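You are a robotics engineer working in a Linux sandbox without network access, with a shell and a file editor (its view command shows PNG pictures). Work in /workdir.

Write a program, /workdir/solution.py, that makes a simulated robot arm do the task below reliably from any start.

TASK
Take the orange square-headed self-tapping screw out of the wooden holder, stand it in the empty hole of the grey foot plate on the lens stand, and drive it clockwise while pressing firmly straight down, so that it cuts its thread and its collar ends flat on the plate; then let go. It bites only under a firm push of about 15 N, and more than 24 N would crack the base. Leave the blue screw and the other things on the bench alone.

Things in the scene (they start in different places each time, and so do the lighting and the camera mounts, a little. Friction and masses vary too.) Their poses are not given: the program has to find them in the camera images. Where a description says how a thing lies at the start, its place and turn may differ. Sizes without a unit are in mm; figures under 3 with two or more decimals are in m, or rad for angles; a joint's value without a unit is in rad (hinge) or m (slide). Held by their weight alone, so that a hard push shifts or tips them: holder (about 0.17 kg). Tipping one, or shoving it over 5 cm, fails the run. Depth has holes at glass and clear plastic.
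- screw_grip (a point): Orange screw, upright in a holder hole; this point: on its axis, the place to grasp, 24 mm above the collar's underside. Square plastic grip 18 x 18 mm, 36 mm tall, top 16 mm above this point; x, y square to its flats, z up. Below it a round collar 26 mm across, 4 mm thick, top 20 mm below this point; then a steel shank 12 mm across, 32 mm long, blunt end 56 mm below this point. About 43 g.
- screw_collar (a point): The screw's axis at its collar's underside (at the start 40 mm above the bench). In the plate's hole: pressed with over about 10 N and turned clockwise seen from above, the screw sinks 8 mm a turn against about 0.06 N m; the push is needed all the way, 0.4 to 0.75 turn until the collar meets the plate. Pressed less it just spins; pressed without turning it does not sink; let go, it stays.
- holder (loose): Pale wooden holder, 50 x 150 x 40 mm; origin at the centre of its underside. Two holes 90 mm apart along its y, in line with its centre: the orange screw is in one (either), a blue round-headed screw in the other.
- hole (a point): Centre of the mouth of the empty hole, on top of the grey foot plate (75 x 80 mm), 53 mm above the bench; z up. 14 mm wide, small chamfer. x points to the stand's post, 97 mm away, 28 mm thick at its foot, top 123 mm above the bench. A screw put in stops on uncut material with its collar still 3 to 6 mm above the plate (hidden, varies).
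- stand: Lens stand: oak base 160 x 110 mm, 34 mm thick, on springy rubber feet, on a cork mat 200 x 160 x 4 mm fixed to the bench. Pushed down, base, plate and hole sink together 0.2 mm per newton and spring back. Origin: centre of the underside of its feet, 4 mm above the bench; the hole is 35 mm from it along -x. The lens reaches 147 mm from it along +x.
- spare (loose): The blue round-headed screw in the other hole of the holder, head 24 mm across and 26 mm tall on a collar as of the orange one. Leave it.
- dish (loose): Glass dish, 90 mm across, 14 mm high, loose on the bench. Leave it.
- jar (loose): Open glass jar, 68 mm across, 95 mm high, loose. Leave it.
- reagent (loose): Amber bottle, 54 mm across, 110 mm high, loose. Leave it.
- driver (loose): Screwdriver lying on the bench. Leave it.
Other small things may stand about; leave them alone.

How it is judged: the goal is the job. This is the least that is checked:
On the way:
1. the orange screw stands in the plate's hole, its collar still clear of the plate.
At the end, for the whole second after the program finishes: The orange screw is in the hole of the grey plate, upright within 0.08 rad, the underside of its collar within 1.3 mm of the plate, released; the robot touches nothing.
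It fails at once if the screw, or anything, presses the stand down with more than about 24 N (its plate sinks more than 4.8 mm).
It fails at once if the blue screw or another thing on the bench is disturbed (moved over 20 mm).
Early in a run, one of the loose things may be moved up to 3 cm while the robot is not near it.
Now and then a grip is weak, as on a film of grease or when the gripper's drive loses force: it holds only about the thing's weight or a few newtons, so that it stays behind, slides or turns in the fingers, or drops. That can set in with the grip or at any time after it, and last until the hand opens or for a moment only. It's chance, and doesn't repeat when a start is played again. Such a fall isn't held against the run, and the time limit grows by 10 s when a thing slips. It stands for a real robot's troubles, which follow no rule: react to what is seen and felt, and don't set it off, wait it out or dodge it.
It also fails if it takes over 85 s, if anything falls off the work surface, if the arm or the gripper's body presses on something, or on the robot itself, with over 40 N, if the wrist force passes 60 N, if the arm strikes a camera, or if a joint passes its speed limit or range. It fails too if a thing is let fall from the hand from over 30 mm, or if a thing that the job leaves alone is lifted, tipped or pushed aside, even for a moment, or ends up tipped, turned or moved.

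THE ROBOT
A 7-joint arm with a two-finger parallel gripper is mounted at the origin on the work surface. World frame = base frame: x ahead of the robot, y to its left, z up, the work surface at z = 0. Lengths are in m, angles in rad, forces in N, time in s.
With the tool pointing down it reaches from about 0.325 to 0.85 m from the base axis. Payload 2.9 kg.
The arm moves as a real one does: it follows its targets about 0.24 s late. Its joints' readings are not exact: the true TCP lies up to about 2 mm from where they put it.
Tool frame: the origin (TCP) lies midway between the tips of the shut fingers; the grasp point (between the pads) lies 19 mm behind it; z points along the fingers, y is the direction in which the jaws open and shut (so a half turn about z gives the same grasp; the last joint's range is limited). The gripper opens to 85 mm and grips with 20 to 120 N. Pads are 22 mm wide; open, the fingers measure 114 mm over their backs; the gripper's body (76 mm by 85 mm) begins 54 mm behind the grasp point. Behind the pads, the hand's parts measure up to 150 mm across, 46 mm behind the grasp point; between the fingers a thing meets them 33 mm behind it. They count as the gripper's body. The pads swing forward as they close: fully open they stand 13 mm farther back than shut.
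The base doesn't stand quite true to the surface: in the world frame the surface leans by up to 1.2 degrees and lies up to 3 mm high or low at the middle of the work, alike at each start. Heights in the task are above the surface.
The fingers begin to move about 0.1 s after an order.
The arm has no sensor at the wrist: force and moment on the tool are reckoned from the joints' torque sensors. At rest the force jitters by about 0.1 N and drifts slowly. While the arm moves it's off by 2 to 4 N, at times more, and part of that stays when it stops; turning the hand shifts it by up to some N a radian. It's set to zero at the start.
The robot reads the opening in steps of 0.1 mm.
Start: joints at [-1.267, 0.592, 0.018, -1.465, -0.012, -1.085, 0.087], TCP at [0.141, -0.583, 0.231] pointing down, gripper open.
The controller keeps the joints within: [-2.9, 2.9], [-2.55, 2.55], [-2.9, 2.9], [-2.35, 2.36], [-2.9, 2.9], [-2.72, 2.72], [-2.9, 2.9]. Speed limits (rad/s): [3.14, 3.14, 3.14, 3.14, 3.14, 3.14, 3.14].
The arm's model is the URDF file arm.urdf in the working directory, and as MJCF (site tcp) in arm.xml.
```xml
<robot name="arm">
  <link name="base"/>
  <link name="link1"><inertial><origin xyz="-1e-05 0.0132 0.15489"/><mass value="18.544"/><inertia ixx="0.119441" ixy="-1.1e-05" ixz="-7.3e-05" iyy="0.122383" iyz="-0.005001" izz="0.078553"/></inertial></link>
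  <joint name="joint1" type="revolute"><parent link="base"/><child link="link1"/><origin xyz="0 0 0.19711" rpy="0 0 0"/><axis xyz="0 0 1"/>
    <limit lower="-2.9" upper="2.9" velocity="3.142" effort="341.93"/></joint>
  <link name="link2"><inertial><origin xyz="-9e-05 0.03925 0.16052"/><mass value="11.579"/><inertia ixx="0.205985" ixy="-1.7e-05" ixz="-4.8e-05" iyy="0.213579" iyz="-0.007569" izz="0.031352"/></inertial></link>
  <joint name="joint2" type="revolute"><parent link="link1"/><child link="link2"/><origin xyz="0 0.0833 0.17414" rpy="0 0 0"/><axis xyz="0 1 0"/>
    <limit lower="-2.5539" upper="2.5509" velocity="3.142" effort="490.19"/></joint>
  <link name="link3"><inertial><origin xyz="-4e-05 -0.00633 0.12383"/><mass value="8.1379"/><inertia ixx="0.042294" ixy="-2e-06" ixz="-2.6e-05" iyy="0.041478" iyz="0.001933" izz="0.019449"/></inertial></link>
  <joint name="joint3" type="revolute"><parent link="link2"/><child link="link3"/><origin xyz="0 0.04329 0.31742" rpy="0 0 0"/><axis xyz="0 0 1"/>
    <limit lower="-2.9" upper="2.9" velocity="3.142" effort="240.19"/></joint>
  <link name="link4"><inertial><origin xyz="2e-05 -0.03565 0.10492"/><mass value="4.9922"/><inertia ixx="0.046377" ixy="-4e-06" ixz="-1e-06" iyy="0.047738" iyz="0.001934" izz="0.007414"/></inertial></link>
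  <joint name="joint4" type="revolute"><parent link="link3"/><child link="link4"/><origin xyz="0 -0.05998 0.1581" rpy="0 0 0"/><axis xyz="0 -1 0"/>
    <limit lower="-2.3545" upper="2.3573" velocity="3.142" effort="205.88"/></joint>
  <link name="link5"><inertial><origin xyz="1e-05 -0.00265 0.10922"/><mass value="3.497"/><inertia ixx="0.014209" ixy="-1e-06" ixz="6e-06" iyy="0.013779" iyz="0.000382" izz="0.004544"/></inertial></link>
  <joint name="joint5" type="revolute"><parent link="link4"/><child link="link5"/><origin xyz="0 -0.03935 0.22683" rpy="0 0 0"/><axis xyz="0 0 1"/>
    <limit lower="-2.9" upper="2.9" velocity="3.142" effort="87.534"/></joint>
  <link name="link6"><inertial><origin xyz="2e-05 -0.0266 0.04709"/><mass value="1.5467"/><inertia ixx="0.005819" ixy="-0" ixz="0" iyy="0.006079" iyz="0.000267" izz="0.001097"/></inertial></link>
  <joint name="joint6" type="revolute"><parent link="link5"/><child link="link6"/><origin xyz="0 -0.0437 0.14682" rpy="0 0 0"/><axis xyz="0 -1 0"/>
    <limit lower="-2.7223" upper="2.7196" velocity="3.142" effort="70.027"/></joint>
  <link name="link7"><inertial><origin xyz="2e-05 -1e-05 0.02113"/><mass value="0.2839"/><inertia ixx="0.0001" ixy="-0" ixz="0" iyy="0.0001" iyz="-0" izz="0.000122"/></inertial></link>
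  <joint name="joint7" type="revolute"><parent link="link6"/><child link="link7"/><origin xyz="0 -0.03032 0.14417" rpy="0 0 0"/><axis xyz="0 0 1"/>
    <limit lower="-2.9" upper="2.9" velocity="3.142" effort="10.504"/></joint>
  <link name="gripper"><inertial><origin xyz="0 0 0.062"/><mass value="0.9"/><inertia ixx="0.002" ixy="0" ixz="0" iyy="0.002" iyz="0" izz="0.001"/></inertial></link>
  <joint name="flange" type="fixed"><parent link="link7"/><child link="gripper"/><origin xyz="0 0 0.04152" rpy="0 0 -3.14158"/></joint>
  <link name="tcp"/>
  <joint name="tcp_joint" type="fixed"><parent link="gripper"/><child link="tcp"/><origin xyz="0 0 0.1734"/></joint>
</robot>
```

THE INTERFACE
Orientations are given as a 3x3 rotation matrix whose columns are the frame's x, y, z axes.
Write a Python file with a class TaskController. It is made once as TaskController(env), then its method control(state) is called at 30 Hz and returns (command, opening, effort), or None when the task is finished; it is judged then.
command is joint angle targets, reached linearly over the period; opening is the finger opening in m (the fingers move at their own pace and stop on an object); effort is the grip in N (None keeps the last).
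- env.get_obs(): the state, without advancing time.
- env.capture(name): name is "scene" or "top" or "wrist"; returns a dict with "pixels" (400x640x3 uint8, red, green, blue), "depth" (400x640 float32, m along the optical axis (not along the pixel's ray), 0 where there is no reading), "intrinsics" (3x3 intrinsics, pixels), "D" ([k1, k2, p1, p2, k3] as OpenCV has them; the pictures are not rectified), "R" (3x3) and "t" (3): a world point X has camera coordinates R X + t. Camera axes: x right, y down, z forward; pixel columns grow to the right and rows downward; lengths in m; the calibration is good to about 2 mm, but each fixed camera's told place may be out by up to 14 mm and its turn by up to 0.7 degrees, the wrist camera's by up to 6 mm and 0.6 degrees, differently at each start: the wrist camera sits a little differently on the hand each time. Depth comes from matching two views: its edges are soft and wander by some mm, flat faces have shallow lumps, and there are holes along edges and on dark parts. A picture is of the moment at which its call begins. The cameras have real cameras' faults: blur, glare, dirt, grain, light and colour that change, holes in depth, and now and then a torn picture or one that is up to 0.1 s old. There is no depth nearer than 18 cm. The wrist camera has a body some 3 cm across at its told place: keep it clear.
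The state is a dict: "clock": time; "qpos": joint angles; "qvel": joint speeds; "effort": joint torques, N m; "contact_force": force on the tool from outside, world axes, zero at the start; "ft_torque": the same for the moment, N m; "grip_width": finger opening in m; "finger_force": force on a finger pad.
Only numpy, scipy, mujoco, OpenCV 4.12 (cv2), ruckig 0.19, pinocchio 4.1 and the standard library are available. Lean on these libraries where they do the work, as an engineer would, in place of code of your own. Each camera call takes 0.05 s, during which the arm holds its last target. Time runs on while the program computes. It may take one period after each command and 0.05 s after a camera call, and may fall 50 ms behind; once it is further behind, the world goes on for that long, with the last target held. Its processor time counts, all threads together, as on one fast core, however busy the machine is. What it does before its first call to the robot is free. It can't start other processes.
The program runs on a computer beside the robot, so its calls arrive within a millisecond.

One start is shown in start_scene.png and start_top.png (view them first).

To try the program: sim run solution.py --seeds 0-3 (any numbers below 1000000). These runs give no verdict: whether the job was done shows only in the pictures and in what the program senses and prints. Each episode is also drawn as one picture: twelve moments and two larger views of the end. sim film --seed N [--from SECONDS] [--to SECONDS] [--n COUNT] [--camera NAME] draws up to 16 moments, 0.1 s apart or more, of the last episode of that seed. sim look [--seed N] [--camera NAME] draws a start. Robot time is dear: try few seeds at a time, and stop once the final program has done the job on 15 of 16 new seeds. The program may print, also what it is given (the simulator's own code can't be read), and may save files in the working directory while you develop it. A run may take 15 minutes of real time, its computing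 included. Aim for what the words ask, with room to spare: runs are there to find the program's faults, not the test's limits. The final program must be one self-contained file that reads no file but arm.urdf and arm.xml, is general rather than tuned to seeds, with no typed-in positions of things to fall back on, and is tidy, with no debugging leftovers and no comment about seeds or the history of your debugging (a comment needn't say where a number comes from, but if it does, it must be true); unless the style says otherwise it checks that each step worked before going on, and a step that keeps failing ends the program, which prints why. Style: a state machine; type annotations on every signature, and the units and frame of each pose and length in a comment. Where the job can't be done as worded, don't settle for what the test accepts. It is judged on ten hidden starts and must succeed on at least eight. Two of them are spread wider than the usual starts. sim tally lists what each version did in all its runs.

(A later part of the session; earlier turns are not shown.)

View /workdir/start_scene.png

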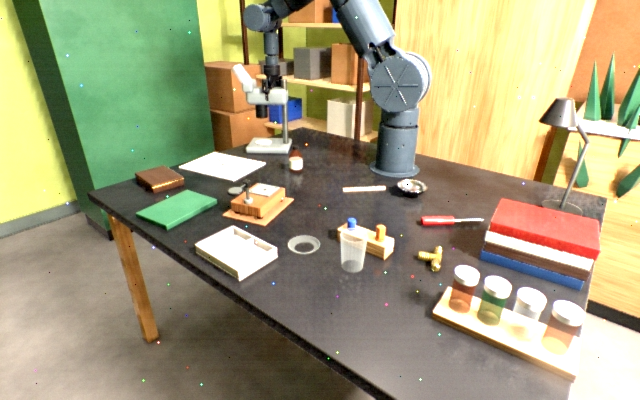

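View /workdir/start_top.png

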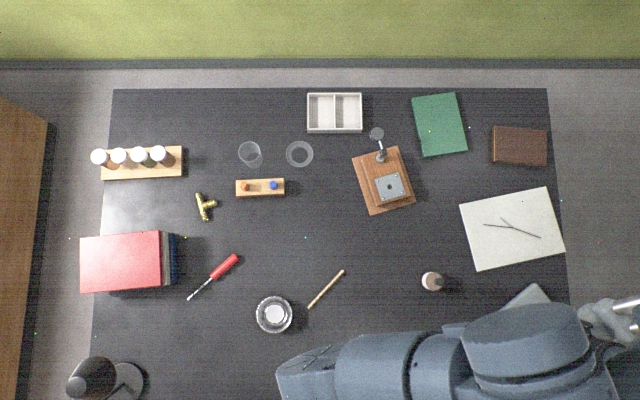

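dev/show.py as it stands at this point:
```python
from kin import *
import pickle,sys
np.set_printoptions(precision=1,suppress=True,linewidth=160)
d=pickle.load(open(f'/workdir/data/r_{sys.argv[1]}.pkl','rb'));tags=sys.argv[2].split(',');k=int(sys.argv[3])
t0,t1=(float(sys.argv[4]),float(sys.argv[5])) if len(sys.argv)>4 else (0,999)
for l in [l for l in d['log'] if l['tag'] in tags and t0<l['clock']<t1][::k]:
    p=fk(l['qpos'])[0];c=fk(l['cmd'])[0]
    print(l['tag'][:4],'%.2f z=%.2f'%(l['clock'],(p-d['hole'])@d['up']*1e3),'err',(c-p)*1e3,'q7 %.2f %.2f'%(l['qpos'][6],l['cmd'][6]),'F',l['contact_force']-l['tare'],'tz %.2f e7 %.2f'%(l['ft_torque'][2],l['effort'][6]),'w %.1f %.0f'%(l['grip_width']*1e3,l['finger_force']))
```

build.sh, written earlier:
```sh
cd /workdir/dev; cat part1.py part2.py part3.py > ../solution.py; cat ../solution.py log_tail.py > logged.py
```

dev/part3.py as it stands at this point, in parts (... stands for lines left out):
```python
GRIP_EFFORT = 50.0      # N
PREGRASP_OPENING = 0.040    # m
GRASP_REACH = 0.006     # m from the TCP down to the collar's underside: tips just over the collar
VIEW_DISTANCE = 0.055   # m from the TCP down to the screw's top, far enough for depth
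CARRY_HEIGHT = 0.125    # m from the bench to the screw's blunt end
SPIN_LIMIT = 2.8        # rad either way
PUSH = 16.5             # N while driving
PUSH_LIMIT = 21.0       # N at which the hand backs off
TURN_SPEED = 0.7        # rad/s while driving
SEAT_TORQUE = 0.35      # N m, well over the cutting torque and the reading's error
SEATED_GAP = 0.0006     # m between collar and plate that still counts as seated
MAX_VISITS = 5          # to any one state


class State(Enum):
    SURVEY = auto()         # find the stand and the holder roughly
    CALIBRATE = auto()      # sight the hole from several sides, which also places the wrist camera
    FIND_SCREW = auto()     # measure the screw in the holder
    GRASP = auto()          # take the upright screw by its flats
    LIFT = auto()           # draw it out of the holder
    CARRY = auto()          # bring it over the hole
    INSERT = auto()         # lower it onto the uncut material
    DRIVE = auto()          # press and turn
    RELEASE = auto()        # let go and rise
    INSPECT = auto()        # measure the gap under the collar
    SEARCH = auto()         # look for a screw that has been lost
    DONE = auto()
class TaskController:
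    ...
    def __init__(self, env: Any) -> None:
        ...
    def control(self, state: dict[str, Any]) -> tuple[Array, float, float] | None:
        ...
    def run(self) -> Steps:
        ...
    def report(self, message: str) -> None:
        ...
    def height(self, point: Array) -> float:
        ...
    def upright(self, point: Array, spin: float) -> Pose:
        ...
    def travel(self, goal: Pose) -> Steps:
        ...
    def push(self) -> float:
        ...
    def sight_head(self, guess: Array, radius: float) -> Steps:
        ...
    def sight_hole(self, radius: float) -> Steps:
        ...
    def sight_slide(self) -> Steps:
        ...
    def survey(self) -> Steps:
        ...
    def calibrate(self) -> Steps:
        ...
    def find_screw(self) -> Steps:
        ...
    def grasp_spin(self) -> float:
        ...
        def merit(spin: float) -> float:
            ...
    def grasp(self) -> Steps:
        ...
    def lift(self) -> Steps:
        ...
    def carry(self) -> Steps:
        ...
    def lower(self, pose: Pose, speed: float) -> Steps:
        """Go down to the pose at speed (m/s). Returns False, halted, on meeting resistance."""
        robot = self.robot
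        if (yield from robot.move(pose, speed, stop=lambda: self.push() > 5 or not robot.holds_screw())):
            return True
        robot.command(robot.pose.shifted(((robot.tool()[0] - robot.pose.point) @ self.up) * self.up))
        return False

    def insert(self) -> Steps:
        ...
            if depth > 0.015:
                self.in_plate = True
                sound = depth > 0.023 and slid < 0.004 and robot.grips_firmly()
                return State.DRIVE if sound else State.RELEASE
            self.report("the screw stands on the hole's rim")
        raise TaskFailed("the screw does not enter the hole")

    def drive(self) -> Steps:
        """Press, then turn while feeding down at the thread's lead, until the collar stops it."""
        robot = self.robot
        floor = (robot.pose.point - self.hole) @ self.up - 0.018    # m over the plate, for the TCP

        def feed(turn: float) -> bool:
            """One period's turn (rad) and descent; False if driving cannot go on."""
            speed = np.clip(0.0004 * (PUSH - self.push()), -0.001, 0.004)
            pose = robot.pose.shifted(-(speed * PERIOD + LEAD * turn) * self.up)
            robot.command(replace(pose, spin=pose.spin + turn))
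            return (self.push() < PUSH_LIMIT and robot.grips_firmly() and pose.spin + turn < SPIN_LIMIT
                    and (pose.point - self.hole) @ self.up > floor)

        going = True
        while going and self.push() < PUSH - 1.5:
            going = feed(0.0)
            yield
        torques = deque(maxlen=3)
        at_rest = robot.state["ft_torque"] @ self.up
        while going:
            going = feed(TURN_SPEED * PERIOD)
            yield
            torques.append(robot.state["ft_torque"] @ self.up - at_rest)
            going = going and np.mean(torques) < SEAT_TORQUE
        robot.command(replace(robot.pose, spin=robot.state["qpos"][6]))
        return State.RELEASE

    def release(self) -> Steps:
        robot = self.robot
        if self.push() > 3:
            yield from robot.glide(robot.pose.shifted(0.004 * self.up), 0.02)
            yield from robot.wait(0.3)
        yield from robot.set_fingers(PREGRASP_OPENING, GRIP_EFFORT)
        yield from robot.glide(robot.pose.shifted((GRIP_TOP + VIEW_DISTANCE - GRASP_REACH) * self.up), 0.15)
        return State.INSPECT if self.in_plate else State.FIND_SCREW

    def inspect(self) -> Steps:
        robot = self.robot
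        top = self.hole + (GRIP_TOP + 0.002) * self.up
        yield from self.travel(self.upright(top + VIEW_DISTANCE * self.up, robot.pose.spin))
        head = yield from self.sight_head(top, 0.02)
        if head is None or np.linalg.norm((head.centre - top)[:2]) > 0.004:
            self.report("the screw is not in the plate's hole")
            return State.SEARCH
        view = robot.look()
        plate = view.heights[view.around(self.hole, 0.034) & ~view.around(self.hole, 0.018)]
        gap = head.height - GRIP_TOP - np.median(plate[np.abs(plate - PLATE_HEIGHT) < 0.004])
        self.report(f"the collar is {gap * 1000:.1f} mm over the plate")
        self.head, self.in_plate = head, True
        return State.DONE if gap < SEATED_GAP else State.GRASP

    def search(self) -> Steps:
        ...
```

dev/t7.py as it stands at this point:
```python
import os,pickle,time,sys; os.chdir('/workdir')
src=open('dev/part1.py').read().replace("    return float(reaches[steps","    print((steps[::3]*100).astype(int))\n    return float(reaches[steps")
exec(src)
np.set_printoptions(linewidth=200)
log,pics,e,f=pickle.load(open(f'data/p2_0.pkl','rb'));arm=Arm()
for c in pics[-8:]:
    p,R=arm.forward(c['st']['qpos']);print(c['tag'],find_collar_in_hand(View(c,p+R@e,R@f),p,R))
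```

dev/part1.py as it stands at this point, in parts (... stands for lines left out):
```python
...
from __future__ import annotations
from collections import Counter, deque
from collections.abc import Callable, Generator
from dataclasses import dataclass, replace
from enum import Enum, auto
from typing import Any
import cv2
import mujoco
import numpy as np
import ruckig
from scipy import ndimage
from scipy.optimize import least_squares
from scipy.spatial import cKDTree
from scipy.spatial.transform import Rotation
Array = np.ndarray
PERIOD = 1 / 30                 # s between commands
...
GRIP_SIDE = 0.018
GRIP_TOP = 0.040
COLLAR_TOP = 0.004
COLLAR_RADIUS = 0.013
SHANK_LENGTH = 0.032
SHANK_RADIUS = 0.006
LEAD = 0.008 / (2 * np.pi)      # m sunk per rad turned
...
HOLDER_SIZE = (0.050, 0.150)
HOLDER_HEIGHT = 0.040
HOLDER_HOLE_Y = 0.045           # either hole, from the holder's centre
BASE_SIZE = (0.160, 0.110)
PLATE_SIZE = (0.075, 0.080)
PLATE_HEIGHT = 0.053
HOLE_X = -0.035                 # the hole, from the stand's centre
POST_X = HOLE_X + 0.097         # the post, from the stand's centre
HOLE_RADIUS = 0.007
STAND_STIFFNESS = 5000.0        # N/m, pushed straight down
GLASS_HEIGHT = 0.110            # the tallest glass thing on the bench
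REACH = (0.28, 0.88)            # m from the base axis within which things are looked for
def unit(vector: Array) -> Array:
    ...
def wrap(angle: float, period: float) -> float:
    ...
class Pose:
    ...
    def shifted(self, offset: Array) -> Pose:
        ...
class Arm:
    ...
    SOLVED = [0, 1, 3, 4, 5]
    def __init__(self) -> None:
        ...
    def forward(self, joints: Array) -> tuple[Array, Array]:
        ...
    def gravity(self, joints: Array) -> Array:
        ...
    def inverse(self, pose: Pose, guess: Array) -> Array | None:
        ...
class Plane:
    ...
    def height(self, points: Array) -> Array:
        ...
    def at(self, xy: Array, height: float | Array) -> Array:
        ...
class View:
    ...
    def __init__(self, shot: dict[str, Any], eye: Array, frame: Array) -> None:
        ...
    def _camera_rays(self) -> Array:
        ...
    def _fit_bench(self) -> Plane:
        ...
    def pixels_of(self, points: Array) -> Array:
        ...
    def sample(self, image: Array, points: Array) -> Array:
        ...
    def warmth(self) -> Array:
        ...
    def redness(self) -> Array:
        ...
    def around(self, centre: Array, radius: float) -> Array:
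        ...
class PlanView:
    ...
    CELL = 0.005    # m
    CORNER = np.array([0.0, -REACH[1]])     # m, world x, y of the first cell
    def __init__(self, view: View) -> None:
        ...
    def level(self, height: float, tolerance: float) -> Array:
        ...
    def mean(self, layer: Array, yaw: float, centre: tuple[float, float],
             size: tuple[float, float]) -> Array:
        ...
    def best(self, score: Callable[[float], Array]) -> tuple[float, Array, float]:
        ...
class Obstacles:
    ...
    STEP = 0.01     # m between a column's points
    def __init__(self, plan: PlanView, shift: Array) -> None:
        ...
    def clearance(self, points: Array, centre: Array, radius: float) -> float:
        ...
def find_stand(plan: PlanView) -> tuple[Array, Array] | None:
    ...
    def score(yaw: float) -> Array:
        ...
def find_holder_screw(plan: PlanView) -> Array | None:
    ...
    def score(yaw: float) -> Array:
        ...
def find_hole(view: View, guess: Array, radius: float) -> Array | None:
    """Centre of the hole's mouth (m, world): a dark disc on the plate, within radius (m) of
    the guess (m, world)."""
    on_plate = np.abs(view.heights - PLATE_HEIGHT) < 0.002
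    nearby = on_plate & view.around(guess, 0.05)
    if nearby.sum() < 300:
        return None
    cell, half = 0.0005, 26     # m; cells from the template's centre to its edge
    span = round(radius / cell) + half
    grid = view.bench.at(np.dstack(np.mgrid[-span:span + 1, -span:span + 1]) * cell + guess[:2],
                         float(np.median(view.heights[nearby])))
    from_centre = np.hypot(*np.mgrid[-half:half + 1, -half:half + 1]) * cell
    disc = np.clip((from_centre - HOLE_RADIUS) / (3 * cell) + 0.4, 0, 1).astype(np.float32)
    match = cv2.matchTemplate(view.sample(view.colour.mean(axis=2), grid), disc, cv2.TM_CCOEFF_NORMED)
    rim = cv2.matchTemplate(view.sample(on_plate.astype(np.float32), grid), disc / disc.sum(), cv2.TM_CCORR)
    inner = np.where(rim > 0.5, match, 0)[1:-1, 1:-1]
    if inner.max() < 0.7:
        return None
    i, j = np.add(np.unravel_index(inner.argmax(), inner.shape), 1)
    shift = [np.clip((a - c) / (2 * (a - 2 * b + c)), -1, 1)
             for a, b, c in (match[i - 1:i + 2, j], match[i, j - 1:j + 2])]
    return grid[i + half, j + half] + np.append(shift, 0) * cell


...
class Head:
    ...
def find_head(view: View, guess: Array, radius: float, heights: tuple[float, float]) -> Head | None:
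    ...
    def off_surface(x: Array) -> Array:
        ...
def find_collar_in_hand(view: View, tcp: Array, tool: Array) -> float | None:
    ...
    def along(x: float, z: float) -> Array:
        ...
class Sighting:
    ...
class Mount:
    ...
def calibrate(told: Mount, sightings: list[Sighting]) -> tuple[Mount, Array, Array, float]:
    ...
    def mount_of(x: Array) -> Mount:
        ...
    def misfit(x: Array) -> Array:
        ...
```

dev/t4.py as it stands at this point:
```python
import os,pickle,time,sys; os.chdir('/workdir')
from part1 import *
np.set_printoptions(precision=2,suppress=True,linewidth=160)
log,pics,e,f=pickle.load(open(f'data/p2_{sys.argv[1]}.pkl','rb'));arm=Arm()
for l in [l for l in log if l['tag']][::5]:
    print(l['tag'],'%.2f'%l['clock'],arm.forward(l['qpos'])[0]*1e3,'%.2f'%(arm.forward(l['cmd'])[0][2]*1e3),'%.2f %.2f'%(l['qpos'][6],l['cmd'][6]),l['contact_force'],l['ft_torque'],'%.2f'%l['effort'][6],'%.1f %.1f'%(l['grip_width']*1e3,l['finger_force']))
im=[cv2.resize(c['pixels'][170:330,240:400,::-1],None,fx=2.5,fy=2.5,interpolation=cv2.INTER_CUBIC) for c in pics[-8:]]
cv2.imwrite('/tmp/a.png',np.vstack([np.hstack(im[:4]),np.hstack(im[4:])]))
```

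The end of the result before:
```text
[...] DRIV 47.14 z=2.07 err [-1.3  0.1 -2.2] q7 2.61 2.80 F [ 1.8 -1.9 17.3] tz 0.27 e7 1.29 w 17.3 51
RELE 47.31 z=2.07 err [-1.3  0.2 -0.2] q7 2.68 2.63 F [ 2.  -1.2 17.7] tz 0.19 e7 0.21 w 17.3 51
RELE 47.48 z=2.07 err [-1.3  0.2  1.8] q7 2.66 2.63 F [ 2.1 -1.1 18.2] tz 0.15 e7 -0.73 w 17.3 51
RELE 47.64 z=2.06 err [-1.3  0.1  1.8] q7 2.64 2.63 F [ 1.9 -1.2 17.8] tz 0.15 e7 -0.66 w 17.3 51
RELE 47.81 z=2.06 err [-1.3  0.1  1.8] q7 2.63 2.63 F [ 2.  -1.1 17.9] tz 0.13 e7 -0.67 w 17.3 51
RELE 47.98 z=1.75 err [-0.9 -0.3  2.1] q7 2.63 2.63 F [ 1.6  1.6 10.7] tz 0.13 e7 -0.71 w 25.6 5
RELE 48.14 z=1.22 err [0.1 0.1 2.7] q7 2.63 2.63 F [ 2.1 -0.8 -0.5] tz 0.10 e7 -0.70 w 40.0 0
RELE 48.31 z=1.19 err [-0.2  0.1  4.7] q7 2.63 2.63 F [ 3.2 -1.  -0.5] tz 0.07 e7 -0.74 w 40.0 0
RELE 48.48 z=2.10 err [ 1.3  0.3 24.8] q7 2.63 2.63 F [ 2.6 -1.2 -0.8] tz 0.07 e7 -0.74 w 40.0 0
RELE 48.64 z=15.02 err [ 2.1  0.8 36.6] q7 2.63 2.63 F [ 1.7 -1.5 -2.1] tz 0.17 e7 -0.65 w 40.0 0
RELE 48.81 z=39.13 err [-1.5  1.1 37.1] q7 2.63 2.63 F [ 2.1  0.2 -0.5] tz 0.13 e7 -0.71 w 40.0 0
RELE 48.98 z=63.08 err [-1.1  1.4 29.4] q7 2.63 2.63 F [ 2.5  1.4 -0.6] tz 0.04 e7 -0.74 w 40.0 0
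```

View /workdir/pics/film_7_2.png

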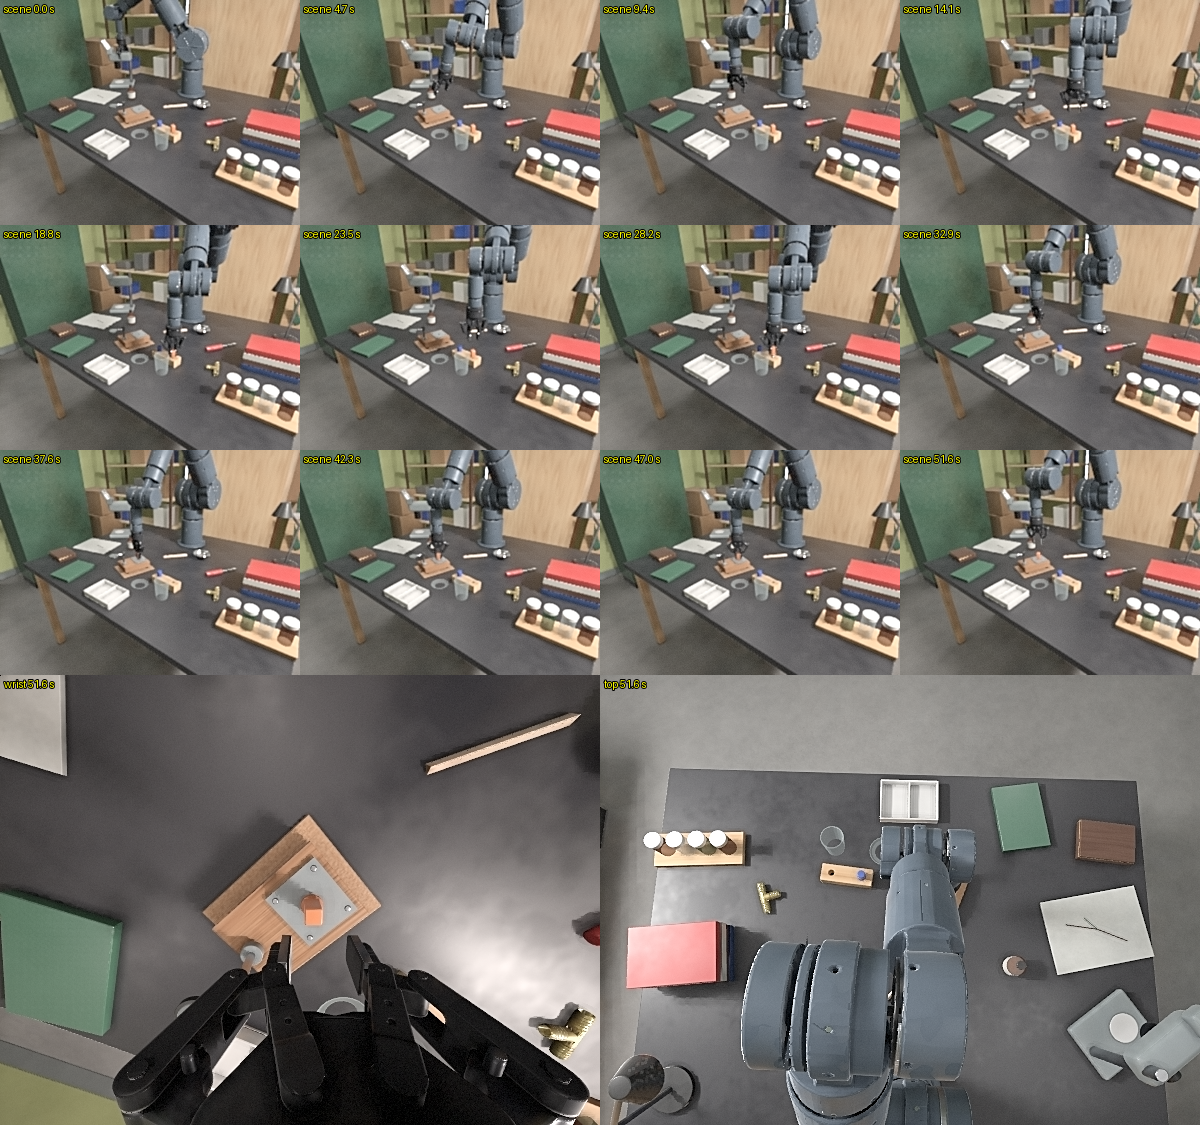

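```bash
cd /workdir/dev; python3 - <<'E'
s=open('part3.py').read()
a=s.index("    def drive(self)"); b=s.index("    def inspect(self)")
s=s[:a]+'''    def drive(self) -> Steps:
        """Press, then turn while feeding down at the thread's lead, until the collar is down."""
        robot, start = self.robot, self.robot.pose

        def feed(turn: float, sink: float) -> bool:
            """One period's turn (rad) and expected sinking (m), corrected towards the wanted
            push; False if driving cannot go on."""
            speed = np.clip(PUSH_GAIN * (PUSH - self.push()), -0.002, 0.004)
            pose = robot.pose.shifted(-(speed * PERIOD + sink) * self.up)
            robot.command(replace(pose, spin=pose.spin + turn))
            return (self.push() < PUSH_LIMIT and robot.grips_firmly() and robot.pose.spin < SPIN_LIMIT
                    and (start.point - pose.point) @ self.up < 0.018)

        going = True
        while going and self.push() < PUSH - 1.5:
            going = feed(0.0, 0.0)
            yield
        gaps: deque[float] = deque(maxlen=8)    # m under the collar, allowing for the stand's give
        turn, last_spin = TURN_SPEED * PERIOD, np.inf
        while going and robot.pose.spin < last_spin:
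            gaps.append((robot.tool()[0] - self.hole) @ self.up + self.push() / STAND_STIFFNESS - GRASP_REACH)
            if last_spin == np.inf and len(gaps) == gaps.maxlen and np.mean(gaps) < 0.0004:
                last_spin = robot.pose.spin + FINAL_TURN
            going = feed(turn, LEAD * turn * (1.0 if last_spin == np.inf else 0.3))
            yield
        if going:
            yield from robot.wait(0.3)
        else:
            self.report(f"driving stops at a push of {self.push():.0f} N, "
                        f"a grip of {robot.state['finger_force']:.0f} N and a spin of {robot.pose.spin:.1f} rad")
        return State.RELEASE

    def release(self) -> Steps:
        robot = self.robot
        if self.push() > 10:
            yield from robot.move(robot.pose.shifted(0.012 * self.up), 0.02, stop=lambda: self.push() < 10)
        yield from robot.set_fingers(PREGRASP_OPENING, GRIP_EFFORT)
        yield from robot.glide(robot.pose.shifted((GRIP_TOP + VIEW_DISTANCE - GRASP_REACH) * self.up), 0.15)
        return State.INSPECT if self.in_plate else State.FIND_SCREW

'''+s[b:]
s=s.replace('''SEAT_TORQUE = 0.35      # N m, well over the cutting torque and the reading's error
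''','''FINAL_TURN = 0.9        # rad turned after the collar is reckoned to be almost down
''').replace('''TURN_SPEED =''','''PUSH_GAIN = 0.0004      # m/s of feed per N of push missing
TURN_SPEED =''')
s=s.replace('''        robot.command(robot.pose.shifted(((robot.tool()[0] - robot.pose.point) @ self.up) * self.up))
''','''        lead = (robot.tool()[0] - robot.pose.point) @ self.up
        robot.command(robot.pose.shifted(max(0.0, lead - 0.0012) * self.up))
''')
open('part3.py','w').write(s)
E
sh build.sh; cd ..; sim run dev/logged.py --seeds 10-13
```

```text
seed 10: ran (41.5 s, 0.68 s of it while the program computed)
  peaks (forces smoothed over 0.04 s; joint_speed as a share of its limit): {'wrist_N': 18.1, 'joint_speed': 0.78}
  printed:
      0.1 s  SURVEY
      1.6 s  CALIBRATE
     10.4 s  FIND_SCREW
     12.8 s  GRASP
     17.9 s  LIFT
     19.7 s  CARRY
     23.3 s  INSERT
     29.7 s  DRIVE
     36.3 s  RELEASE
     38.3 s  INSPECT
     40.1 s  the collar is 0.5 mm over the plate
     40.1 s  the screw is seated and released
    log 2
seed 11: ran (15.66 s, 0.68 s of it while the program computed)
  peaks (forces smoothed over 0.04 s; joint_speed as a share of its limit): {'wrist_N': 2.47, 'joint_speed': 0.78}
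  printed:
      0.1 s  SURVEY
      1.6 s  CALIBRATE
      4.7 s  the hole is not in sight
      4.7 s  CALIBRATE
      7.1 s  the hole is not in sight
      7.1 s  CALIBRATE
      9.5 s  the hole is not in sight
      9.5 s  CALIBRATE
     11.9 s  the hole is not in sight
     11.9 s  CALIBRATE
     14.4 s  the hole is not in sight
     14.4 s  giving up in CALIBRATE: no success after 5 tries
    log 1
seed 12: ran (43.77 s, 0.68 s of it while the program computed)
  peaks (forces smoothed over 0.04 s; joint_speed as a share of its limit): {'wrist_N': 17.23, 'joint_speed': 0.78}
  printed:
      0.1 s  SURVEY
      1.6 s  CALIBRATE
     12.1 s  FIND_SCREW
     14.4 s  GRASP
     19.3 s  LIFT
     21.1 s  CARRY
     24.2 s  INSERT
     29.7 s  DRIVE
     38.6 s  RELEASE
     40.6 s  INSPECT
     42.4 s  the collar is 0.2 mm over the plate
     42.4 s  the screw is seated and released
    log 4
seed 13: ran (42.57 s, 0.65 s of it while the program computed)
  peaks (forces smoothed over 0.04 s; joint_speed as a share of its limit): {'wrist_N': 18.74, 'joint_speed': 0.78}
  printed:
      0.1 s  SURVEY
      1.6 s  CALIBRATE
     12.1 s  FIND_SCREW
     14.4 s  GRASP
     19.3 s  LIFT
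     21.1 s  CARRY
     24.4 s  INSERT
     30.6 s  DRIVE
     37.4 s  RELEASE
     39.4 s  INSPECT
     41.2 s  the collar is 0.3 mm over the plate
     41.2 s  the screw is seated and released
    log 3
seed 10 drawn, picture: /workdir/pics/film_11_10.png
seed 11 drawn, picture: /workdir/pics/film_11_11.png
seed 12 drawn, picture: /workdir/pics/film_11_12.png
seed 13 drawn, picture: /workdir/pics/film_11_13.png
4 run
```

```bash
cd /workdir/dev; cat > t8.py <<'E'
import os,pickle,time,sys; os.chdir('/workdir')
src=open('dev/part1.py').read().replace("    if inner.max() < 0.7","    print('  n',nearby.sum(),'match',match.max(),inner.max(),rim.max())\n    if inner.max() < 0.7")
exec(src)
d=pickle.load(open('data/r_1.pkl','rb'))
def tv(c): return View(c,-c['R'].T@c['t'],c['R'].T)
print(find_stand(PlanView(tv(d['pics'][1]))),d['hole'])
for c in d['pics'][2:8]:
    v=tv(c);print(v.bench,find_hole(v,d['hole'],.045))
c=d['pics'][2];v=tv(c)
z=cv2.applyColorMap(np.clip((np.nan_to_num(v.heights)+.01)/.08*255,0,255).astype('u1'),cv2.COLORMAP_TURBO); z[c['depth']==0]=0
cv2.imwrite('/tmp/a.png',np.vstack([np.hstack([c['pixels'][...,::-1],z]),np.hstack([d['pics'][1]['pixels'][...,::-1],d['pics'][-1]['pixels'][...,::-1]])]))
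E
python3 t8.py; python3 show.py 2 INSERT,DRIVE,RELEASE 6 25 38;python3 show.py 4 INSERT,DRIVE,RELEASE 8 26 40
```

View /tmp/a.png

```text
(array([ 0.43468911, -0.2525    ,  0.05999581]), array([ 0.8660254, -0.5      ,  0.       ])) [ 0.43468911 -0.2525      0.05999581]
  n 801 match 0.94651026 0.0 0.5121262
Plane(normal=array([-0.02510073,  0.01407615,  0.99958582]), offset=np.float64(-0.009174998585574091)) None
  n 942 match 0.9434018 0.11288973 0.61517704
Plane(normal=array([-0.02497695,  0.01419786,  0.9995872 ]), offset=np.float64(-0.009167645286741613)) None
  n 891 match 0.94430286 0.10374911 0.61276984
Plane(normal=array([-0.02497317,  0.01425829,  0.99958644]), offset=np.float64(-0.009190857858437157)) None
  n 889 match 0.9430536 0.10886191 0.61267114
Plane(normal=array([-0.02483271,  0.01425468,  0.99958999]), offset=np.float64(-0.0091203355777882)) None
  n 884 match 0.943464 0.10500444 0.62687993
Plane(normal=array([-0.0249757 ,  0.01422646,  0.99958683]), offset=np.float64(-0.009175388369540509)) None
  n 893 match 0.9463385 0.0987427 0.5947209
Plane(normal=array([-0.02450647,  0.01440053,  0.99959595]), offset=np.float64(-0.009074755999389948)) None
INSE 25.03 z=48.44 err [-0.1  0.  -0.4] q7 -2.80 -2.80 F [ 0.2 -0.1  0.3] tz -0.02 e7 -0.82 w 17.3 49
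INSE 25.23 z=48.14 err [-0.1  0.1 -1.8] q7 -2.80 -2.80 F [ 0.1 -0.  -0. ] tz -0.03 e7 -0.83 w 17.3 49
INSE 25.43 z=46.80 err [ 0.   0.2 -2.1] q7 -2.80 -2.80 F [ 0.  -0.  -0.3] tz -0.05 e7 -0.85 w 17.3 49
INSE 25.63 z=45.15 err [ 0.   0.2 -2.1] q7 -2.80 -2.80 F [ 0.5 -0.2 -0.5] tz -0.06 e7 -0.87 w 17.3 49
INSE 25.83 z=43.53 err [-0.   0.1 -2.2] q7 -2.80 -2.80 F [-0.1 -0.3 -0.7] tz -0.05 e7 -0.87 w 17.3 49
INSE 26.03 z=41.87 err [-0.   0.  -2.2] q7 -2.80 -2.80 F [-0.2  0.1 -0.5] tz 0.00 e7 -0.83 w 17.3 49
INSE 26.23 z=40.19 err [-0.  -0.  -2.2] q7 -2.80 -2.80 F [ 0.3 -0.1 -0.8] tz -0.03 e7 -0.89 w 17.3 49
INSE 26.43 z=38.52 err [-0.1 -0.1 -2.2] q7 -2.80 -2.80 F [ 0.5 -0.4 -1.1] tz -0.08 e7 -0.89 w 17.3 49
INSE 26.63 z=36.93 err [-0.2 -0.1 -1.9] q7 -2.80 -2.80 F [ 1.  -0.3 -0.6] tz -0.04 e7 -0.85 w 17.3 49
INSE 26.83 z=35.67 err [-0.4 -0.  -3.6] q7 -2.80 -2.80 F [ 0.9 -0.7 -0.4] tz 0.01 e7 -0.78 w 17.3 49
INSE 27.03 z=33.20 err [-0.4  0.1 -4.2] q7 -2.80 -2.80 F [ 0.4 -3.3 -0.8] tz -0.05 e7 -0.83 w 17.3 49
INSE 27.23 z=30.02 err [-0.3  0.3 -4. ] q7 -2.80 -2.80 F [ 1.5 -4.4 -0. ] tz -0.07 e7 -0.88 w 17.3 49
INSE 27.43 z=27.09 err [-0.2  0.4 -4.1] q7 -2.80 -2.80 F [ 1.2 -3.9 -0.2] tz 0.06 e7 -0.77 w 17.3 49
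INSE 27.63 z=24.13 err [-0.3  0.3 -4. ] q7 -2.80 -2.80 F [ 1.8 -4.8 -0.2] tz 0.03 e7 -0.80 w 17.3 49
INSE 27.83 z=21.29 err [-0.3  0.3 -2.1] q7 -2.80 -2.80 F [ 2.5 -5.9  0.5] tz -0.08 e7 -0.87 w 17.3 49
INSE 28.03 z=19.75 err [-0.3  0.3 -2.1] q7 -2.80 -2.80 F [ 2.2 -6.2  0.3] tz -0.08 e7 -0.89 w 17.3 49
INSE 28.23 z=18.28 err [-0.4  0.3 -2.1] q7 -2.80 -2.80 F [ 2.3 -6.3  1. ] tz -0.07 e7 -0.85 w 17.3 49
INSE 28.43 z=16.76 err [-0.4  0.3 -2.1] q7 -2.80 -2.80 F [ 2.3 -5.8  0.8] tz 0.05 e7 -0.74 w 17.3 49
INSE 28.63 z=15.22 err [-0.3  0.3 -2.1] q7 -2.80 -2.80 F [ 2.3 -5.1  0.9] tz 0.08 e7 -0.75 w 17.3 49
INSE 28.83 z=13.72 err [-0.4  0.3 -2.1] q7 -2.80 -2.80 F [ 2.  -5.   0.8] tz 0.11 e7 -0.68 w 17.3 49
INSE 29.03 z=12.21 err [-0.4  0.3 -2.1] q7 -2.80 -2.80 F [ 1.8 -5.6  0.3] tz 0.08 e7 -0.70 w 17.3 49
INSE 29.23 z=10.70 err [-0.4  0.3 -2.1] q7 -2.80 -2.80 F [ 1.6 -6.8  0.5] tz -0.09 e7 -0.86 w 17.3 49
INSE 29.43 z=9.37 err [-0.4  0.3 -2.3] q7 -2.80 -2.80 F [ 0.9 -6.2  4. ] tz -0.03 e7 -0.83 w 17.3 49
DRIV 29.73 z=7.92 err [-0.5  0.4 -0.5] q7 -2.80 -2.80 F [-0.2 -4.5  9. ] tz -0.06 e7 -0.85 w 17.3 50
DRIV 29.93 z=7.96 err [-0.5  0.4 -1.2] q7 -2.80 -2.80 F [-0.2 -3.9  9.1] tz -0.06 e7 -0.85 w 17.3 50
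DRIV 30.13 z=7.96 err [-0.5  0.4 -1.8] q7 -2.80 -2.80 F [-0.2 -3.8  9. ] tz -0.05 e7 -0.87 w 17.3 50
DRIV 30.33 z=7.94 err [-0.5  0.4 -2.4] q7 -2.80 -2.80 F [-0.3 -3.9  9.4] tz -0.06 e7 -0.86 w 17.3 50
DRIV 30.53 z=6.92 err [-0.6  0.4 -1.7] q7 -2.80 -2.80 F [-1.6 -2.7 14.2] tz 0.00 e7 -0.79 w 17.3 51
DRIV 30.73 z=6.62 err [-0.6  0.4 -1.6] q7 -2.80 -2.78 F [-2.3 -2.5 15.3] tz -0.03 e7 -0.81 w 17.3 51
DRIV 30.93 z=6.45 err [-0.6  0.4 -1.7] q7 -2.78 -2.64 F [-2.6 -2.2 16.2] tz 0.08 e7 1.09 w 17.3 51
DRIV 31.13 z=6.27 err [-0.6  0.5 -1.6] q7 -2.68 -2.50 F [-2.5 -1.4 17.1] tz 0.26 e7 1.26 w 17.3 51
DRIV 31.33 z=6.12 err [-0.6  0.5 -1.7] q7 -2.55 -2.36 F [-2.6 -2.5 15.8] tz 0.14 e7 1.16 w 17.3 51
DRIV 31.53 z=5.95 err [-0.7  0.5 -1.8] q7 -2.41 -2.22 F [-3.2 -3.9 14.9] tz -0.02 e7 1.03 w 17.3 51
DRIV 31.73 z=5.72 err [-0.7  0.6 -1.8] q7 -2.27 -2.08 F [-3.1 -3.  16.2] tz 0.19 e7 1.20 w 17.3 51
DRIV 31.93 z=5.49 err [-0.7  0.6 -1.8] q7 -2.13 -1.94 F [-1.1 -4.2 16.2] tz 0.25 e7 1.27 w 17.3 51
DRIV 32.13 z=5.30 err [-0.7  0.7 -1.8] q7 -1.99 -1.80 F [-2.2 -4.3 15.9] tz 0.28 e7 1.25 w 17.3 51
DRIV 32.33 z=5.10 err [-0.7  0.7 -1.9] q7 -1.85 -1.66 F [-3.3 -5.9 16.3] tz -0.01 e7 1.03 w 17.3 51
DRIV 32.53 z=4.88 err [-0.7  0.8 -1.9] q7 -1.71 -1.52 F [-5.2 -5.5 16.6] tz -0.12 e7 0.92 w 17.3 51
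DRIV 32.73 z=4.66 err [-0.6  0.8 -1.8] q7 -1.57 -1.38 F [-4.8 -5.5 17.9] tz 0.02 e7 1.04 w 17.3 51
DRIV 32.93 z=4.51 err [-0.6  0.8 -1.7] q7 -1.43 -1.24 F [-5.1 -6.2 18.6] tz 0.00 e7 1.04 w 17.3 51
DRIV 33.13 z=4.41 err [-0.6  0.9 -1.7] q7 -1.29 -1.10 F [-5.5 -7.3 16.4] tz -0.02 e7 0.99 w 17.3 51
DRIV 33.33 z=4.30 err [-0.6  0.9 -1.8] q7 -1.15 -0.96 F [-6.6 -6.6 16.9] tz -0.16 e7 0.90 w 17.3 51
DRIV 33.53 z=4.13 err [-0.6  0.9 -1.8] q7 -1.01 -0.82 F [-5.6 -6.9 15.5] tz 0.07 e7 1.07 w 17.3 51
DRIV 33.73 z=3.95 err [-0.6  0.9 -1.9] q7 -0.87 -0.68 F [-4.  -7.4 15.6] tz 0.46 e7 1.46 w 17.3 51
DRIV 33.93 z=3.73 err [-0.5  0.9 -1.9] q7 -0.73 -0.54 F [-3.3 -7.9 17.3] tz 0.53 e7 1.57 w 17.3 51
DRIV 34.13 z=3.46 err [-0.4  1.  -1.7] q7 -0.59 -0.40 F [-3.7 -6.9 18.3] tz 0.28 e7 1.34 w 17.3 51
DRIV 34.33 z=3.33 err [-0.4  1.  -1.6] q7 -0.45 -0.26 F [-3.  -8.1 18.1] tz 0.51 e7 1.55 w 17.3 51
DRIV 34.53 z=3.22 err [-0.3  1.  -1.7] q7 -0.31 -0.12 F [-3.8 -9.  15.9] tz 0.50 e7 1.51 w 17.3 51
DRIV 34.73 z=3.10 err [-0.3  1.  -1.8] q7 -0.17 0.02 F [-3.9 -8.  15.5] tz 0.39 e7 1.44 w 17.3 51
DRIV 34.93 z=2.92 err [-0.2  1.  -1.7] q7 -0.03 0.16 F [-4.6 -6.1 17.2] tz 0.09 e7 1.12 w 17.3 51
DRIV 35.13 z=2.79 err [-0.1  0.9 -1.6] q7 0.11 0.30 F [-5.1 -7.7 16.1] tz 0.29 e7 1.31 w 17.3 51
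DRIV 35.33 z=2.72 err [-0.1  0.8 -1.6] q7 0.25 0.44 F [-5.7 -6.4 16.7] tz 0.24 e7 1.27 w 17.3 51
DRIV 35.53 z=2.63 err [-0.2  0.5 -1.5] q7 0.39 0.58 F [-5.2 -4.6 17.4] tz 0.23 e7 1.25 w 17.3 51
DRIV 35.73 z=2.58 err [-0.2  0.3 -1.4] q7 0.53 0.72 F [-3.2 -3.3 16.5] tz 0.23 e7 1.23 w 17.3 51
DRIV 35.93 z=2.55 err [-0.3  0.2 -1.4] q7 0.67 0.86 F [-4.2 -2.4 17.7] tz 0.23 e7 1.24 w 17.3 51
DRIV 36.13 z=2.54 err [-0.4  0.1 -1.4] q7 0.80 0.89 F [-3.2 -1.3 18.3] tz 0.13 e7 1.01 w 17.3 51
RELE 36.33 z=2.54 err [-0.4  0.1 -0.9] q7 0.86 0.89 F [-4.  -1.2 18.7] tz 0.22 e7 1.07 w 17.3 51
RELE 36.53 z=2.54 err [-0.4  0.1  2.8] q7 0.88 0.89 F [-4.3 -1.7 18.7] tz 0.34 e7 1.15 w 17.3 51
RELE 36.73 z=2.54 err [-0.5  0.2  6.5] q7 0.88 0.89 F [-4.2 -1.6 18.8] tz 0.31 e7 1.17 w 17.3 51
RELE 36.93 z=2.54 err [-0.5  0.3 10.1] q7 0.88 0.89 F [-4.2 -1.6 18.9] tz 0.34 e7 1.16 w 17.3 51
RELE 37.13 z=4.17 err [-0.4  0.1  9. ] q7 0.88 0.89 F [-2.5 -2.8  9.7] tz 0.27 e7 1.10 w 17.3 50
RELE 37.33 z=5.76 err [ 2.  -1.1  7.4] q7 0.88 0.89 F [-4.  -0.1  0.8] tz 0.11 e7 0.91 w 39.9 0
RELE 37.53 z=10.84 err [ 1.1 -0.6  4.3] q7 0.89 0.89 F [-3.6 -0.2  0.2] tz 0.09 e7 0.90 w 40.0 0
RELE 37.73 z=13.62 err [ 2.  -0.4 27.5] q7 0.89 0.89 F [-3.8  0.3 -1.5] tz -0.02 e7 0.79 w 40.0 0
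RELE 37.93 z=33.45 err [-0.4  0.5 37.3] q7 0.89 0.89 F [-2.   0.2 -1.8] tz -0.08 e7 0.71 w 40.0 0
INSE 26.03 z=43.03 err [-0.   0.2 -0.7] q7 -2.80 -2.80 F [0.  0.1 0.1] tz -0.58 e7 -1.42 w 17.4 49
INSE 26.30 z=42.20 err [-0.   0.2 -2. ] q7 -2.80 -2.80 F [ 0.6 -0.6  0.3] tz -0.43 e7 -1.23 w 17.4 49
INSE 26.57 z=40.04 err [ 0.1  0.1 -2.1] q7 -2.80 -2.80 F [ 0.7 -0.7  0.5] tz -0.40 e7 -1.24 w 17.4 49
INSE 26.83 z=37.89 err [ 0.  -0.  -2.1] q7 -2.80 -2.80 F [ 0.2 -0.4  0.8] tz -0.54 e7 -1.37 w 17.4 49
INSE 27.10 z=35.77 err [-0.   0.2 -2.2] q7 -2.80 -2.80 F [0.5 0.5 0.4] tz -0.57 e7 -1.37 w 17.4 49
INSE 27.37 z=33.56 err [-0.   0.2 -1.7] q7 -2.80 -2.80 F [1.4 0.7 0.2] tz -0.46 e7 -1.31 w 17.4 49
INSE 27.63 z=31.56 err [-0.1  0.  -3.6] q7 -2.80 -2.80 F [1.  0.3 0.4] tz -0.47 e7 -1.31 w 17.4 49
INSE 27.90 z=27.85 err [ 0.  -0.1 -3.9] q7 -2.80 -2.80 F [0.8 0.3 0.9] tz -0.50 e7 -1.32 w 17.4 49
INSE 28.17 z=23.88 err [ 0.  -0.3 -3.9] q7 -2.80 -2.80 F [ 0.9 -0.4  1.4] tz -0.42 e7 -1.23 w 17.4 49
INSE 28.43 z=19.92 err [ 0.  -0.3 -3.9] q7 -2.80 -2.80 F [ 1.1 -0.5  1.6] tz -0.39 e7 -1.24 w 17.4 49
INSE 28.70 z=16.45 err [ 0.1 -0.3 -1.8] q7 -2.80 -2.80 F [ 2.1 -0.6  1.9] tz -0.23 e7 -1.01 w 17.4 49
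INSE 28.97 z=14.71 err [-0.1 -0.3 -2. ] q7 -2.80 -2.80 F [ 2.3 -0.2  2.1] tz -0.25 e7 -1.07 w 17.4 49
INSE 29.23 z=12.65 err [-0.1 -0.3 -2. ] q7 -2.80 -2.80 F [ 1.8 -0.6  2.4] tz -0.30 e7 -1.16 w 17.4 49
INSE 29.50 z=10.82 err [-0.1 -0.3 -2.1] q7 -2.80 -2.80 F [0.6 0.6 4.5] tz -0.41 e7 -1.25 w 17.4 49
DRIV 29.87 z=9.49 err [-0.2 -0.3 -0.8] q7 -2.80 -2.80 F [-0.3  1.4  9.4] tz -0.41 e7 -1.25 w 17.4 50
DRIV 30.13 z=9.48 err [-0.2 -0.3 -1.5] q7 -2.80 -2.80 F [-0.2  1.3  9.3] tz -0.42 e7 -1.25 w 17.4 50
DRIV 30.40 z=9.14 err [-0.2 -0.3 -1.9] q7 -2.80 -2.80 F [-1.8  1.4 12.1] tz -0.41 e7 -1.26 w 17.4 51
DRIV 30.67 z=8.26 err [-0.3 -0.3 -1.4] q7 -2.80 -2.80 F [-2.4  1.8 14.4] tz -0.46 e7 -1.28 w 17.4 51
DRIV 30.93 z=8.02 err [-0.3 -0.3 -1.4] q7 -2.80 -2.68 F [-2.9  2.3 15.5] tz -0.53 e7 0.57 w 17.4 52
DRIV 31.20 z=7.79 err [-0.3 -0.2 -1.5] q7 -2.68 -2.50 F [-1.9  0.4 16.1] tz -0.15 e7 0.88 w 17.4 52
DRIV 31.47 z=7.53 err [-0.4 -0.1 -1.5] q7 -2.50 -2.31 F [-2.6 -0.1 16.9] tz -0.31 e7 0.70 w 17.4 52
DRIV 31.73 z=7.30 err [-0.5  0.1 -1.6] q7 -2.32 -2.12 F [-2.3 -2.2 16.2] tz -0.10 e7 0.91 w 17.4 52
DRIV 32.00 z=7.07 err [-0.5  0.2 -1.5] q7 -2.13 -1.94 F [-2.4 -3.  18.8] tz -0.07 e7 0.96 w 17.4 52
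DRIV 32.27 z=6.90 err [-0.5  0.4 -1.4] q7 -1.94 -1.75 F [-2.4 -3.8 17.2] tz -0.04 e7 0.98 w 17.4 52
DRIV 32.53 z=6.76 err [-0.4  0.5 -1.6] q7 -1.76 -1.56 F [-0.8 -3.9 13.8] tz -0.20 e7 0.82 w 17.4 51
DRIV 32.80 z=6.47 err [-0.4  0.6 -1.7] q7 -1.57 -1.38 F [-2.4 -4.8 15.9] tz 0.01 e7 1.01 w 17.4 51
DRIV 33.07 z=6.13 err [-0.3  0.7 -1.7] q7 -1.38 -1.19 F [-2.9 -6.  16.3] tz 0.23 e7 1.25 w 17.4 52
DRIV 33.33 z=5.83 err [-0.2  0.8 -1.7] q7 -1.20 -1.00 F [-3.8 -5.2 15. ] tz 0.12 e7 1.13 w 17.4 52
DRIV 33.60 z=5.44 err [-0.1  0.9 -1.6] q7 -1.01 -0.82 F [-1.9 -5.5 15.8] tz -0.00 e7 1.05 w 17.4 52
DRIV 33.87 z=5.19 err [ 0.   1.  -1.6] q7 -0.82 -0.63 F [-0.7 -6.  17.3] tz -0.18 e7 0.87 w 17.4 52
DRIV 34.13 z=4.96 err [ 0.1  1.  -1.5] q7 -0.64 -0.44 F [-1.4 -5.7 17.5] tz -0.05 e7 0.96 w 17.4 52
DRIV 34.40 z=4.81 err [ 0.2  1.  -1.5] q7 -0.45 -0.26 F [-3.  -7.7 16.8] tz 0.28 e7 1.32 w 17.4 52
DRIV 34.67 z=4.62 err [ 0.4  1.1 -1.6] q7 -0.26 -0.07 F [-2.6 -7.5 15.9] tz 0.17 e7 1.23 w 17.4 52
DRIV 34.93 z=4.37 err [ 0.5  1.1 -1.6] q7 -0.08 0.12 F [-2.3 -8.8 17.5] tz -0.04 e7 1.02 w 17.4 52
DRIV 35.20 z=4.08 err [ 0.6  1.  -1.5] q7 0.11 0.30 F [-4.2 -8.6 16.9] tz -0.05 e7 0.95 w 17.4 52
DRIV 35.47 z=3.77 err [ 0.7  1.  -1.4] q7 0.30 0.49 F [-5.6 -7.  16.7] tz 0.19 e7 1.22 w 17.4 52
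DRIV 35.73 z=3.54 err [ 0.8  0.9 -1.3] q7 0.48 0.68 F [-5.  -5.5 18.5] tz 0.21 e7 1.21 w 17.4 52
DRIV 36.00 z=3.38 err [ 0.9  0.8 -1.2] q7 0.67 0.86 F [-6.4 -5.6 17.3] tz 0.19 e7 1.24 w 17.4 52
DRIV 36.27 z=3.22 err [ 1.   0.7 -1.2] q7 0.86 1.05 F [-6.2 -3.4 17.5] tz 0.38 e7 1.39 w 17.4 52
DRIV 36.53 z=3.15 err [ 0.8  0.4 -1.3] q7 1.04 1.24 F [-4.5 -3.8 17.8] tz 0.03 e7 1.06 w 17.4 52
DRIV 36.80 z=3.02 err [ 0.2  0.2 -1.3] q7 1.23 1.42 F [-4.9 -2.1 16.9] tz 0.09 e7 1.13 w 17.4 52
DRIV 37.07 z=3.04 err [-0.2  0.1 -1.5] q7 1.42 1.61 F [-3.3 -2.1 18. ] tz 0.01 e7 1.01 w 17.4 52
DRIV 37.33 z=3.02 err [-0.4  0.  -1.4] q7 1.60 1.80 F [-2.7 -2.3 17.8] tz -0.16 e7 0.86 w 17.4 52
DRIV 37.60 z=3.05 err [-0.5 -0.  -1.3] q7 1.79 1.98 F [-2.1 -1.8 18.2] tz -0.15 e7 0.86 w 17.4 52
DRIV 37.87 z=3.08 err [-0.7 -0.  -1.3] q7 1.98 2.17 F [-1.6 -1.6 16.5] tz -0.12 e7 0.86 w 17.4 52
DRIV 38.13 z=3.12 err [-0.8 -0.  -1.4] q7 2.16 2.36 F [-1.4 -0.9 15.7] tz -0.17 e7 0.83 w 17.4 52
DRIV 38.40 z=3.04 err [-0.9  0.  -1.4] q7 2.34 2.43 F [-3.6 -0.8 18.1] tz -0.26 e7 0.60 w 17.4 52
RELE 38.67 z=3.03 err [-1.   0.   0.3] q7 2.41 2.43 F [-3.1 -0.6 17.4] tz -0.24 e7 0.59 w 17.4 52
RELE 38.93 z=3.03 err [-1.1  0.1  5.2] q7 2.42 2.43 F [-3.3 -0.9 17.8] tz -0.31 e7 0.49 w 17.4 52
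RELE 39.20 z=3.03 err [-1.1  0.2 10.2] q7 2.42 2.43 F [-3.2 -0.9 17.8] tz -0.28 e7 0.52 w 17.4 52
RELE 39.47 z=4.94 err [-0.4 -0.   8.7] q7 2.42 2.43 F [-0.7 -0.7  4.2] tz -0.27 e7 0.56 w 25.7 1
RELE 39.73 z=10.06 err [1.  0.1 3.7] q7 2.43 2.43 F [ 0.1 -0.8  1.3] tz -0.20 e7 0.62 w 40.0 0
```

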